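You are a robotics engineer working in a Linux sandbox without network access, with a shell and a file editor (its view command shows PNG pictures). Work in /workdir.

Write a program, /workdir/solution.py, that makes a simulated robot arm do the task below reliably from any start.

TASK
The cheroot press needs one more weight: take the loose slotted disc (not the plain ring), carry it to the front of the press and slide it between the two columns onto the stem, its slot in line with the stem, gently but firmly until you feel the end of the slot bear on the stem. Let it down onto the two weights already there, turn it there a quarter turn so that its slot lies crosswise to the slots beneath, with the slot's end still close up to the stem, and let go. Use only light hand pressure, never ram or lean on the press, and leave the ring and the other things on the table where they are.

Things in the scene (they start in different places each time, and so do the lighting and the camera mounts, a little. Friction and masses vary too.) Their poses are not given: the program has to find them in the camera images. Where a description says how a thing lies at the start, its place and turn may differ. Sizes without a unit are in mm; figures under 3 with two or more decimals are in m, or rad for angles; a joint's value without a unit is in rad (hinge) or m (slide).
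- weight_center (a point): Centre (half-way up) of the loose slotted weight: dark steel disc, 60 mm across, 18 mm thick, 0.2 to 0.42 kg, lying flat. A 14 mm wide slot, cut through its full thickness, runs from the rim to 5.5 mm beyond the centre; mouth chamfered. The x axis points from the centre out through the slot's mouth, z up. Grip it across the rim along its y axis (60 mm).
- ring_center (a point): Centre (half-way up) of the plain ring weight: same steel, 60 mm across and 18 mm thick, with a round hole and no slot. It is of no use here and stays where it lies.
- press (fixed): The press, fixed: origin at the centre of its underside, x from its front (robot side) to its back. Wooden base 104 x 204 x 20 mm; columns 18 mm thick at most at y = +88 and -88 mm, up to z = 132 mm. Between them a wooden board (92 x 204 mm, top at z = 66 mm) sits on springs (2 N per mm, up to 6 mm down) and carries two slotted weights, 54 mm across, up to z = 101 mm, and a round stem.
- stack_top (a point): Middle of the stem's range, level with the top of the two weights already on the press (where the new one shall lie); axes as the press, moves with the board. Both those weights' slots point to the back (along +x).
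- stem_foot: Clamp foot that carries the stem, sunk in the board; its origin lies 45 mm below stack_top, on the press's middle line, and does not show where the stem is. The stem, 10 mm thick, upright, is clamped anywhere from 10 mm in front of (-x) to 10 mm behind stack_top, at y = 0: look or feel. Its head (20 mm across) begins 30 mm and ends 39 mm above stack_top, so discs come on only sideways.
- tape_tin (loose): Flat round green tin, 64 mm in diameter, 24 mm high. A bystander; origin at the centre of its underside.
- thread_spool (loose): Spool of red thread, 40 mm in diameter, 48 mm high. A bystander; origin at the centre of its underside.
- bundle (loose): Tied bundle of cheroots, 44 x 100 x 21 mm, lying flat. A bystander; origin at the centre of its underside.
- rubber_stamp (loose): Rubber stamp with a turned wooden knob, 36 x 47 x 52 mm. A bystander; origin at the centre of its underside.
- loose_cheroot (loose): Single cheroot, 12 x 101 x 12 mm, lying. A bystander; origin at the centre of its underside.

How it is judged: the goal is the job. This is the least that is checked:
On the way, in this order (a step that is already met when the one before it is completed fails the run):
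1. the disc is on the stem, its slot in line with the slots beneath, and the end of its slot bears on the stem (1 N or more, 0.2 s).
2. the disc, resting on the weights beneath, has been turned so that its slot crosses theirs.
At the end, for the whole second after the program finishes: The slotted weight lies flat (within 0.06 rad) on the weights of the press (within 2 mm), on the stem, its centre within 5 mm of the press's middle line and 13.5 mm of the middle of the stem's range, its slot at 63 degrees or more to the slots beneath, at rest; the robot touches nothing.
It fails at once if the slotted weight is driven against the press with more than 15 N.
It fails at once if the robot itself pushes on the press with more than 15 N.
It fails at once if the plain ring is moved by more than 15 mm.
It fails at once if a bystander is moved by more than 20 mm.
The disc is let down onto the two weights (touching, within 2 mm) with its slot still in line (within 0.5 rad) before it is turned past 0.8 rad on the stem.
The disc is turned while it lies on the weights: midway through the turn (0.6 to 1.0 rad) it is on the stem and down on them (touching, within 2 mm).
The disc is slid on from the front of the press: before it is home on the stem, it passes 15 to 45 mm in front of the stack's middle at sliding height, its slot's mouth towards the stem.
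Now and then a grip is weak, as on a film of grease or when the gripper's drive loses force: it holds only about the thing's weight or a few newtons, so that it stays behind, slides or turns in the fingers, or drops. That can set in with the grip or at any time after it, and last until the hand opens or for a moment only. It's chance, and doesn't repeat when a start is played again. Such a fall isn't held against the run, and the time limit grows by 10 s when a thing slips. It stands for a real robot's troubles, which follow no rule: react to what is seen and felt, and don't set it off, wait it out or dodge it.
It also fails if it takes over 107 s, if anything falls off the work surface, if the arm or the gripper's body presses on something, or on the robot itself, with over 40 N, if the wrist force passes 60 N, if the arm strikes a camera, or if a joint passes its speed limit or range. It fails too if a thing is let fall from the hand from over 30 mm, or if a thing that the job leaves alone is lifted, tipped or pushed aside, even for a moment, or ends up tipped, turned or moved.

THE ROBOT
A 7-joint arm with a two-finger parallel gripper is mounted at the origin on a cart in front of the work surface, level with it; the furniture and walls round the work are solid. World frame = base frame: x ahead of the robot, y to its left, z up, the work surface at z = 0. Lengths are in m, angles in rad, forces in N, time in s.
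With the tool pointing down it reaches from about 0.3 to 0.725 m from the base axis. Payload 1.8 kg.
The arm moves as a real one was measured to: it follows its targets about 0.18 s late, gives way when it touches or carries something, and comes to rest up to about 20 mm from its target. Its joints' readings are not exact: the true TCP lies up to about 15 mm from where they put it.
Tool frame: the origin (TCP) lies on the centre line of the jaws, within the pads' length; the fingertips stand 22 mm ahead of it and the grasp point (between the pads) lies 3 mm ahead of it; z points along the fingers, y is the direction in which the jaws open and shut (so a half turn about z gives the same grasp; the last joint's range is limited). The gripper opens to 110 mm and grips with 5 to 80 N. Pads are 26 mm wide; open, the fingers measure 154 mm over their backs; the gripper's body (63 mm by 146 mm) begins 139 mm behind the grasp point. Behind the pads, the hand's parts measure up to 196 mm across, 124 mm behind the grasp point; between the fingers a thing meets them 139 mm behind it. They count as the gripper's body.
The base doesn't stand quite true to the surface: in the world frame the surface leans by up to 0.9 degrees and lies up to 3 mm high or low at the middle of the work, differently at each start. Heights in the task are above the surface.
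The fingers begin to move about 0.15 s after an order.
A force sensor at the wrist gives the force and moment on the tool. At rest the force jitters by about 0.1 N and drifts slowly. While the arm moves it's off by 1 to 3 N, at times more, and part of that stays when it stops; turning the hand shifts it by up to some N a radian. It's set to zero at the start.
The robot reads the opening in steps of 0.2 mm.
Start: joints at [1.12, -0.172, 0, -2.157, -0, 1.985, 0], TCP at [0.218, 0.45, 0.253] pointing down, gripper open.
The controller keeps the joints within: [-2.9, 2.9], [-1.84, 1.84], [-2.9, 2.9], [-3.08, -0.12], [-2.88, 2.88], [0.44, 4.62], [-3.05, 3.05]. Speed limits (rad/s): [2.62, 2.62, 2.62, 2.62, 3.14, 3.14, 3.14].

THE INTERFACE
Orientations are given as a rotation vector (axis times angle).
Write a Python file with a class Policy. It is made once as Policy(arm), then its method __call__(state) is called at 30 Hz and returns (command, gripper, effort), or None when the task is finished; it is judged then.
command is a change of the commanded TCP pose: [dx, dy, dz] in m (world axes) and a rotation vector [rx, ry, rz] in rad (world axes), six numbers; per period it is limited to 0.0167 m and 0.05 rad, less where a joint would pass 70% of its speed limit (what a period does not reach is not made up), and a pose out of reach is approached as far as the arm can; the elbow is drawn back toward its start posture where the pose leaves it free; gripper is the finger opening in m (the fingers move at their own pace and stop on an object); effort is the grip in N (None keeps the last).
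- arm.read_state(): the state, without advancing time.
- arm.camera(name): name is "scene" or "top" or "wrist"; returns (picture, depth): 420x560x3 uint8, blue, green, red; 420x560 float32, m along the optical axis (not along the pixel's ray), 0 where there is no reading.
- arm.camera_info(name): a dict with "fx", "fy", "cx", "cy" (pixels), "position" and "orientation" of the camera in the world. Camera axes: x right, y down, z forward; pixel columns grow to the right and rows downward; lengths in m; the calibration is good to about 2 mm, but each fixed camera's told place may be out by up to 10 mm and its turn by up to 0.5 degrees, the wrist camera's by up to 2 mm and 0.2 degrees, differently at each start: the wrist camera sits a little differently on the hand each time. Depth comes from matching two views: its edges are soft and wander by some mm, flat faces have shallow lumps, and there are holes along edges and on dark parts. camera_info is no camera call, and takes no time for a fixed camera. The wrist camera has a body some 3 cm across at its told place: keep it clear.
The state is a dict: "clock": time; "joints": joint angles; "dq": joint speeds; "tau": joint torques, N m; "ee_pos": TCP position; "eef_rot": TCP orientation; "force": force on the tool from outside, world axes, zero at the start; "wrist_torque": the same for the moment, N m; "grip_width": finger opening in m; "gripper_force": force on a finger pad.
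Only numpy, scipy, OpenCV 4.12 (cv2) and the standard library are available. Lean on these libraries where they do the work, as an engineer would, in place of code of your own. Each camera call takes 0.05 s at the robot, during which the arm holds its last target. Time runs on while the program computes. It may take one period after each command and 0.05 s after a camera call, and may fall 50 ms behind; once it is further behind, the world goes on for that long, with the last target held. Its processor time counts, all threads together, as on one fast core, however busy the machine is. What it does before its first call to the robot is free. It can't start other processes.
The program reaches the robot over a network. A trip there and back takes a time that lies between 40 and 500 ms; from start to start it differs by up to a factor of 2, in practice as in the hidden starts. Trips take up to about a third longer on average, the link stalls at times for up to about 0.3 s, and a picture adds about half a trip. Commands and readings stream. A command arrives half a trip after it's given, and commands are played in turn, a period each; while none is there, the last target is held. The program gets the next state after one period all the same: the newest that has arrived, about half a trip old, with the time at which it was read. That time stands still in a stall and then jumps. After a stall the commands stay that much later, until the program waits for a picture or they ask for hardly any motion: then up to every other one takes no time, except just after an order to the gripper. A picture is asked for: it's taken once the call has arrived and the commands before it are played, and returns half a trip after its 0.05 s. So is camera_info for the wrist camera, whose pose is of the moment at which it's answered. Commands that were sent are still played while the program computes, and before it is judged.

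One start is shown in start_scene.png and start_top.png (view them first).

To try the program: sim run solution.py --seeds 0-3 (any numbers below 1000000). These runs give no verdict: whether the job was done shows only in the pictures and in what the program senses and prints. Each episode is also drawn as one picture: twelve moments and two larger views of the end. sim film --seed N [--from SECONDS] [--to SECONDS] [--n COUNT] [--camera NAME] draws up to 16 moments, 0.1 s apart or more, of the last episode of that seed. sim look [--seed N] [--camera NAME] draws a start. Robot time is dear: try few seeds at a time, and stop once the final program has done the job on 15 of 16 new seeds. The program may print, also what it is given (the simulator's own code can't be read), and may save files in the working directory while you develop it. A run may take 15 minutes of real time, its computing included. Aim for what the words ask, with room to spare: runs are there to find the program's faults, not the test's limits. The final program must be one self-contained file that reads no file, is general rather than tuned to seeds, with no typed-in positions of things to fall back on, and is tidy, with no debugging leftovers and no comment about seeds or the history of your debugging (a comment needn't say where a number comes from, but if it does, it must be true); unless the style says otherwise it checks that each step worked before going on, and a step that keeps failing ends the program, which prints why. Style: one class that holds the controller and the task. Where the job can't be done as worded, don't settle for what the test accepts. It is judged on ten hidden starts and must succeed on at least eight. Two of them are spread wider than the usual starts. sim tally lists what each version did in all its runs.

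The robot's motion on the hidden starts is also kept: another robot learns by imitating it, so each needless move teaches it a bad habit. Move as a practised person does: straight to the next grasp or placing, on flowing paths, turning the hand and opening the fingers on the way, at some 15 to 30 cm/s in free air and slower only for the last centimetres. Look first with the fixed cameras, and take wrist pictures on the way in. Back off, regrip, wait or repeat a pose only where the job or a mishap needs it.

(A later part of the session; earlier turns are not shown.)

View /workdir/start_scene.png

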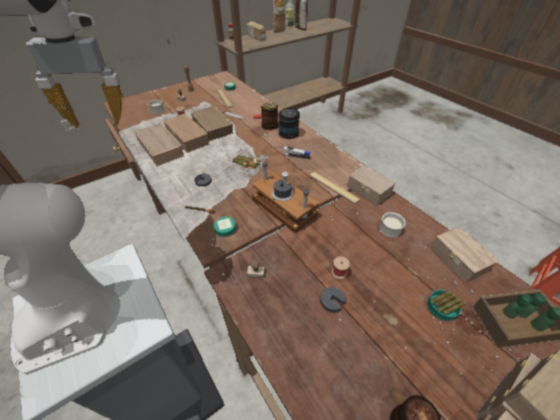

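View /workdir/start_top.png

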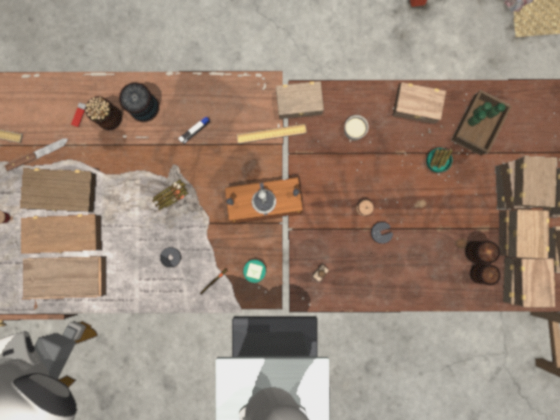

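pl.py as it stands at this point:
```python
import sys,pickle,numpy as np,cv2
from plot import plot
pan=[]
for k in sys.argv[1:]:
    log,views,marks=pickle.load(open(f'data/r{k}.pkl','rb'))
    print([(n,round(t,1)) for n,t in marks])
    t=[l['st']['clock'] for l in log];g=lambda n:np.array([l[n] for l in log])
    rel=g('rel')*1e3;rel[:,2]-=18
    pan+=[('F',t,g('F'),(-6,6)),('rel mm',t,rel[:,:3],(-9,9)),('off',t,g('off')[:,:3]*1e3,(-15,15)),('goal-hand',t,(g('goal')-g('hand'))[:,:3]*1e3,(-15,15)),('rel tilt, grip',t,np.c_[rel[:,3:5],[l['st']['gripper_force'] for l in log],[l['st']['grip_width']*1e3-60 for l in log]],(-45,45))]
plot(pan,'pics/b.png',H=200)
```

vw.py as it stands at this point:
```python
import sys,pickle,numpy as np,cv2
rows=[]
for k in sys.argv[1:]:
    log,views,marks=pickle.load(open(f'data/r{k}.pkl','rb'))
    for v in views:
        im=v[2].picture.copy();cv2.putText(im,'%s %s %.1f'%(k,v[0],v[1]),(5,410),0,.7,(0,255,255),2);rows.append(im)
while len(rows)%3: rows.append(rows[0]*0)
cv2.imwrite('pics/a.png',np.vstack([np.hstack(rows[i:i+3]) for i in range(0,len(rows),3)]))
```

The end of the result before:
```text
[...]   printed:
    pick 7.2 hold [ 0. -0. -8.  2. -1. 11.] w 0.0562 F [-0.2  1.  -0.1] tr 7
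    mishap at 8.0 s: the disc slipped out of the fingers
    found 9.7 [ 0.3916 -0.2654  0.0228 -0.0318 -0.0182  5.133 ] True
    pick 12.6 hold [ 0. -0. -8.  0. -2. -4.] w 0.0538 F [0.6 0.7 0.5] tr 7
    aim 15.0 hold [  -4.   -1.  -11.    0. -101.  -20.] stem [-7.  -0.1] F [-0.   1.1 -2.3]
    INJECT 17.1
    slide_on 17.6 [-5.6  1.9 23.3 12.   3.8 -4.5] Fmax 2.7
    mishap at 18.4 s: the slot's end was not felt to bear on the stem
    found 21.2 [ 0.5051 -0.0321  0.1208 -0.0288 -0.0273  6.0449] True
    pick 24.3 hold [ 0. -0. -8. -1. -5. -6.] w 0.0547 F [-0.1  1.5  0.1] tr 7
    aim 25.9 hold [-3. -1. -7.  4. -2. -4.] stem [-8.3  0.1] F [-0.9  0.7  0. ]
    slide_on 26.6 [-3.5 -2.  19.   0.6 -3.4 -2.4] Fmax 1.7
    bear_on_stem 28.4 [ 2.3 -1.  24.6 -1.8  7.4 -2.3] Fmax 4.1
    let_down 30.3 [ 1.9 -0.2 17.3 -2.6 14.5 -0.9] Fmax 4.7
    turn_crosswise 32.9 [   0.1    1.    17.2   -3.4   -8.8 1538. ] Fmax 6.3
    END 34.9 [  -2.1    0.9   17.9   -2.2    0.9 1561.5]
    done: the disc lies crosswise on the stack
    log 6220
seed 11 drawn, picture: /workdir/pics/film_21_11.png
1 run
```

```bash
cd /workdir; python3 pl.py 6220 7720; python3 vw.py 6220 7000; python3 - <<'E'
import pickle,numpy as np
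np.set_printoptions(precision=1,suppress=True)
for k,a,b in(('6220',6.9,8.1),('6220',12.4,13.9),('7000',7.4,8.9)):
    log,_,_=pickle.load(open(f'/workdir/data/r{k}.pkl','rb'));print(k)
    for l in log:
        s=l['st']
        if a<s['clock']<b: print('%.2f w %.1f gf %.1f z %.1f'%(s['clock'],s['grip_width']*1e3,s['gripper_force'],l['hand'][2]*1e3),l['F'],l['hand'][3:5]*1e3)
E
```

View /workdir/pics/b.png

View /workdir/pics/a.png

```text
[('pick', 0.0), ('carry', 7.2), ('recover', 8.0), ('search', 8.0), ('pick', 9.7), ('carry', 12.6), ('take_aim', 14.3), ('slide_on', 15.0), ('bear_on_stem', 17.6), ('recover', 18.4), ('search', 20.6), ('pick', 21.2), ('carry', 24.3), ('take_aim', 25.3), ('slide_on', 25.9), ('bear_on_stem', 26.6), ('let_down', 28.4), ('turn_crosswise', 30.3), ('let_go', 32.9)]
[('pick', 0.0), ('carry', 7.3), ('recover', 9.2), ('search', 9.2), ('pick', 12.1), ('carry', 15.5), ('take_aim', 18.8), ('slide_on', 19.6), ('bear_on_stem', 22.8), ('let_down', 24.3), ('turn_crosswise', 26.4), ('let_go', 31.6)]
6220
6.93 w 78.0 gf 0.0 z 32.2 [-0.  1. -0.] [-32.5 -18.1]
6.97 w 78.0 gf 0.0 z 32.1 [0.1 1.  0. ] [-32.5 -18.1]
7.00 w 78.0 gf 0.0 z 31.9 [0.2 1.  0. ] [-32.4 -18.2]
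7.03 w 78.0 gf 0.0 z 31.8 [0.1 1.1 0.1] [-32.4 -18.2]
7.07 w 78.0 gf 0.0 z 31.7 [0.  1.1 0. ] [-32.3 -18.3]
7.09 w 78.0 gf 0.0 z 31.6 [-0.   1.1  0.1] [-32.2 -18.4]
7.13 w 78.0 gf 0.0 z 31.5 [-0.1  1.1  0.2] [-32.1 -18.4]
7.17 w 74.9 gf 0.0 z 31.5 [-0.2  1.   0.2] [-32.  -18.5]
7.20 w 66.4 gf 0.0 z 31.4 [-0.2  1.   0.2] [-31.9 -18.5]
7.23 w 56.2 gf 49.1 z 31.5 [-0.2  1.  -0.1] [-32.  -18.9]
7.28 w 56.2 gf 45.0 z 31.4 [-0.3  1.1  0.1] [-31.8 -19. ]
7.30 w 56.2 gf 45.0 z 31.4 [-0.4  1.1  0.3] [-31.8 -19.1]
7.33 w 56.2 gf 45.0 z 31.4 [-0.5  1.1  0.6] [-31.7 -19.1]
7.38 w 56.2 gf 45.0 z 31.4 [-0.6  1.2  1.1] [-31.5 -19.2]
7.39 w 56.2 gf 45.0 z 31.4 [-0.6  1.2  1.3] [-31.5 -19.2]
7.42 w 54.8 gf 25.1 z 31.4 [-0.6  1.2  1.2] [-31.4 -19.3]
7.47 w 56.7 gf 12.1 z 31.4 [-0.5  1.1  1.1] [-31.2 -19.4]
7.49 w 56.7 gf 11.5 z 31.4 [-0.4  1.   0.9] [-31.2 -19.4]
7.53 w 56.9 gf 11.1 z 31.4 [-0.2  0.8  0.7] [-31.1 -19.5]
7.56 w 56.9 gf 11.0 z 31.4 [-0.3  0.8  0.8] [-31.  -19.5]
7.60 w 56.9 gf 11.0 z 31.4 [-0.3  0.8  0.9] [-30.9 -19.6]
7.63 w 56.9 gf 10.9 z 31.4 [-0.4  0.8  0.9] [-30.8 -19.7]
7.66 w 56.9 gf 10.9 z 31.4 [-0.6  0.8  0.9] [-30.7 -19.8]
7.70 w 56.9 gf 10.9 z 31.4 [-0.7  0.9  0.8] [-30.7 -19.9]
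7.73 w 56.9 gf 10.9 z 31.5 [-0.6  1.   0.3] [-30.7 -20.2]
7.77 w 56.9 gf 10.9 z 31.7 [-0.6  0.9 -0.2] [-30.9 -20.6]
7.80 w 56.7 gf 10.9 z 32.0 [-0.6  0.9 -0.7] [-31.3 -21.4]
7.83 w 56.7 gf 10.9 z 32.7 [-0.5  1.  -1.2] [-31.9 -22.5]
7.88 w 56.6 gf 10.9 z 34.2 [-0.6  0.9 -1.4] [-31.9 -23.2]
7.89 w 56.4 gf 10.9 z 35.2 [-0.7  0.8 -1.8] [-31.6 -23.2]
7.93 w 55.4 gf 10.9 z 38.6 [-0.9  0.8 -2.2] [-30.2 -22.5]
7.97 w 49.1 gf 0.2 z 42.5 [-1.   1.  -2.2] [-28.4 -21.7]
8.00 w 39.4 gf 0.0 z 47.8 [-0.9  1.1 -2. ] [-26.6 -21.4]
8.04 w 33.9 gf 0.0 z 56.1 [-0.6  0.9 -2. ] [-24.5 -21.6]
8.07 w 32.0 gf 0.0 z 64.1 [-0.4  0.5 -1.7] [-23.  -22.1]
8.09 w 31.3 gf 0.0 z 68.4 [-0.5  0.1 -1.6] [-22.4 -22.4]
6220
12.45 w 78.0 gf 0.0 z 30.7 [0.1 0.3 0.3] [-30.1 -17.2]
12.47 w 76.5 gf 0.0 z 30.6 [0.2 0.3 0.3] [-30.1 -17.2]
12.52 w 63.8 gf 0.0 z 30.6 [0.2 0.3 0.3] [-30.  -17.2]
12.53 w 58.1 gf 4.0 z 30.6 [0.7 0.7 0.2] [-30.1 -17.3]
12.58 w 53.8 gf 45.0 z 30.5 [0.6 0.7 0.5] [-30.5 -17.5]
12.62 w 53.8 gf 45.0 z 30.5 [0.3 0.8 0.9] [-30.5 -17.5]
12.64 w 53.8 gf 45.0 z 30.5 [0.2 0.9 1.3] [-30.4 -17.5]
12.67 w 53.8 gf 45.0 z 30.5 [-0.5  0.7  1.7] [-30.4 -17.5]
12.71 w 53.8 gf 45.0 z 30.5 [-0.4  0.7  1.7] [-30.4 -17.5]
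12.74 w 53.8 gf 45.0 z 30.5 [-0.4  0.7  1.7] [-30.4 -17.6]
12.77 w 53.8 gf 45.0 z 30.5 [-0.4  0.7  1.7] [-30.4 -17.6]
12.82 w 53.8 gf 45.0 z 30.5 [-0.3  0.7  1.8] [-30.3 -17.6]
12.85 w 53.8 gf 45.0 z 30.5 [-0.3  0.7  1.8] [-30.3 -17.6]
12.88 w 53.8 gf 45.0 z 30.5 [-0.4  0.7  1.8] [-30.3 -17.6]
12.91 w 53.8 gf 45.0 z 30.5 [-0.4  0.7  1.8] [-30.3 -17.6]
12.94 w 53.8 gf 45.0 z 30.5 [-0.5  0.8  1.8] [-30.2 -17.6]
12.98 w 53.8 gf 45.0 z 30.5 [-0.5  0.7  1.8] [-30.2 -17.6]
13.01 w 53.8 gf 45.0 z 30.5 [-0.5  0.7  1.9] [-30.2 -17.6]
13.03 w 53.8 gf 45.0 z 30.5 [-0.5  0.7  1.9] [-30.2 -17.7]
13.06 w 53.8 gf 45.0 z 30.5 [-0.5  0.8  1.9] [-30.2 -17.7]
13.11 w 53.8 gf 45.0 z 30.6 [-0.4  0.7  1.4] [-30.2 -17.8]
13.11 w 53.8 gf 45.0 z 30.6 [-0.4  0.7  1.4] [-30.2 -17.8]
13.11 w 53.8 gf 45.0 z 30.6 [-0.4  0.7  1.4] [-30.2 -17.8]
13.11 w 53.8 gf 45.0 z 30.6 [-0.4  0.7  1.4] [-30.2 -17.8]
13.24 w 53.6 gf 45.0 z 33.1 [-0.5  0.6  0.1] [-31.1 -19.7]
13.27 w 53.6 gf 45.0 z 34.6 [-0.4  0.4 -1.4] [-30.8 -19.3]
13.29 w 53.6 gf 45.0 z 36.7 [-0.5  0.2 -2.9] [-30.5 -18.3]
13.33 w 53.6 gf 45.0 z 41.7 [-0.4  0.2 -4.1] [-29.7 -16.1]
13.38 w 53.6 gf 45.0 z 48.4 [-0.2  0.3 -4.2] [-28.5 -14.4]
13.42 w 53.6 gf 45.0 z 56.0 [ 0.   0.4 -4.1] [-28.5 -15. ]
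13.43 w 53.6 gf 45.0 z 59.3 [ 0.4  0.5 -4. ] [-28.7 -15.5]
13.47 w 53.6 gf 45.0 z 67.9 [ 0.3  0.2 -3.6] [-29.  -16.5]
13.52 w 53.6 gf 45.0 z 77.2 [ 0.3 -0.3 -3.2] [-29.  -16.9]
13.55 w 53.6 gf 45.0 z 84.9 [-0.1 -0.9 -2.8] [-29.  -17.2]
13.57 w 53.6 gf 45.0 z 90.8 [-0.3 -1.5 -2.4] [-29.1 -17.4]
13.61 w 53.6 gf 45.0 z 98.5 [-0.5 -1.6 -2.1] [-29.5 -18. ]
13.63 w 53.6 gf 45.0 z 104.2 [-0.8 -1.6 -2.1] [-29.8 -18.2]
13.68 w 53.6 gf 45.0 z 115.0 [-0.9 -1.5 -1.9] [-30.8 -18.8]
13.71 w 53.6 gf 45.0 z 119.8 [-1.1 -1.5 -1.6] [-31.6 -19.3]
13.73 w 53.6 gf 45.0 z 124.2 [-0.9 -1.4 -1.1] [-32.6 -20. ]
13.77 w 53.6 gf 45.0 z 129.2 [-0.6 -0.9 -0.7] [-34.2 -21. ]
13.81 w 53.6 gf 45.0 z 134.1 [-0.6 -0.5 -0.3] [-36.2 -21.9]
13.83 w 53.6 gf 45.0 z 136.4 [-0.5 -0.1 -0.3] [-37.5 -22.2]
13.87 w 53.6 gf 45.0 z 138.7 [-0.2  0.1 -0.4] [-39.1 -22.2]
7000
7.42 w 78.0 gf 0.0 z 35.6 [-0.3  0.   0.2] [-23.   -5.6]
7.45 w 78.0 gf 0.0 z 35.5 [-0.3  0.1  0.2] [-22.9  -5.8]
7.47 w 78.0 gf 0.0 z 35.4 [-0.3  0.2  0.2] [-22.8  -5.9]
7.53 w 78.0 gf 0.0 z 35.3 [-0.4  0.1  0.2] [-22.5  -6.1]
7.54 w 77.5 gf 0.0 z 35.3 [-0.4  0.2  0.2] [-22.4  -6.2]
7.57 w 73.2 gf 0.0 z 35.2 [-0.4  0.1  0.2] [-22.3  -6.3]
7.62 w 56.2 gf 49.0 z 35.0 [ 0.2 -0.5 -0.1] [-22.   -6.6]
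7.65 w 56.2 gf 45.0 z 35.0 [ 0.3 -0.7  0.3] [-22.6  -7.4]
7.68 w 56.2 gf 45.0 z 35.0 [ 0.1 -0.6  0.7] [-22.5  -7.6]
7.72 w 56.2 gf 45.0 z 34.9 [ 0.1 -0.5  1.2] [-22.3  -7.8]
7.75 w 56.2 gf 45.0 z 34.9 [-0.8  0.2  2.1] [-22.1  -7.9]
7.78 w 56.2 gf 45.0 z 34.9 [-1.   0.5  2.3] [-21.9  -8.1]
7.83 w 56.2 gf 45.0 z 34.9 [-1.   0.6  2.8] [-21.7  -8.2]
7.85 w 56.2 gf 45.0 z 34.9 [-1.1  0.6  2.9] [-21.6  -8.4]
7.89 w 56.2 gf 45.0 z 34.9 [-1.2  0.7  2.9] [-21.4  -8.5]
7.92 w 56.2 gf 45.0 z 34.9 [-1.2  0.6  2.9] [-21.3  -8.7]
7.93 w 56.2 gf 45.0 z 34.9 [-1.2  0.6  2.9] [-21.2  -8.7]
7.96 w 56.2 gf 45.0 z 34.9 [-1.3  0.5  2.9] [-21.1  -8.9]
8.00 w 56.2 gf 45.0 z 34.9 [-1.3  0.5  2.9] [-21.  -9.]
8.03 w 56.2 gf 45.0 z 34.9 [-1.3  0.5  2.8] [-20.8  -9.2]
8.08 w 56.2 gf 45.0 z 34.9 [-1.3  0.5  2.8] [-20.6  -9.4]
8.12 w 56.2 gf 45.0 z 34.9 [-1.3  0.5  2.7] [-20.5  -9.6]
8.15 w 56.2 gf 45.0 z 34.9 [-1.3  0.6  2.6] [-20.3  -9.7]
8.18 w 56.2 gf 45.0 z 35.0 [-1.2  0.6  2.2] [-20.2  -9.9]
8.22 w 56.2 gf 45.0 z 35.0 [-1.1  0.6  1.5] [-20.2 -10.1]
8.24 w 56.2 gf 45.0 z 35.0 [-1.   0.5  0.7] [-20.1 -10.2]
8.28 w 56.2 gf 45.0 z 35.1 [-0.8  0.4 -0.4] [-20.1 -10.5]
8.29 w 56.2 gf 45.0 z 35.1 [-0.7  0.3 -1.4] [-20.1 -10.6]
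8.35 w 56.2 gf 45.0 z 35.5 [-0.6  0.2 -2.1] [-20.6 -11.6]
8.38 w 56.2 gf 45.0 z 36.2 [-0.5  0.2 -2.9] [-21.2 -12.6]
8.42 w 56.2 gf 45.0 z 37.4 [-0.6  0.3 -3.3] [-21.3 -13.2]
8.46 w 56.2 gf 45.0 z 39.8 [-0.6  0.2 -3.7] [-20.8 -13.3]
8.48 w 56.2 gf 45.0 z 41.9 [-0.4  0.1 -4. ] [-20.3 -13. ]
8.51 w 56.2 gf 45.0 z 44.5 [-0.2 -0.2 -4.2] [-19.8 -12.6]
8.55 w 56.2 gf 45.0 z 49.9 [-0.  -0.3 -4.5] [-18.7 -12. ]
8.58 w 56.2 gf 45.0 z 55.2 [-0.2 -0.4 -4.3] [-17.9 -11.9]
8.62 w 56.2 gf 45.0 z 62.8 [-0.2 -0.4 -4. ] [-17.  -12.3]
8.64 w 56.2 gf 45.0 z 66.1 [-0.7 -0.2 -3.5] [-16.7 -12.7]
8.68 w 56.2 gf 45.0 z 73.1 [-0.8 -0.3 -3.1] [-16.4 -13.6]
8.72 w 56.2 gf 45.0 z 84.0 [-0.8 -0.4 -2.9] [-16.4 -15.5]
8.75 w 56.2 gf 45.0 z 89.5 [-1.  -0.8 -3.1] [-16.6 -16.6]
8.79 w 56.2 gf 45.0 z 98.5 [-0.8 -1.3 -3.3] [-17.2 -18.7]
8.82 w 56.2 gf 45.0 z 105.3 [-0.9 -1.2 -3.1] [-17.8 -20.4]
8.84 w 56.2 gf 45.0 z 108.5 [-1.1 -1.1 -2.9] [-18.1 -21.2]
8.88 w 56.2 gf 45.0 z 114.4 [-1.  -0.8 -2.5] [-18.8 -22.9]
```

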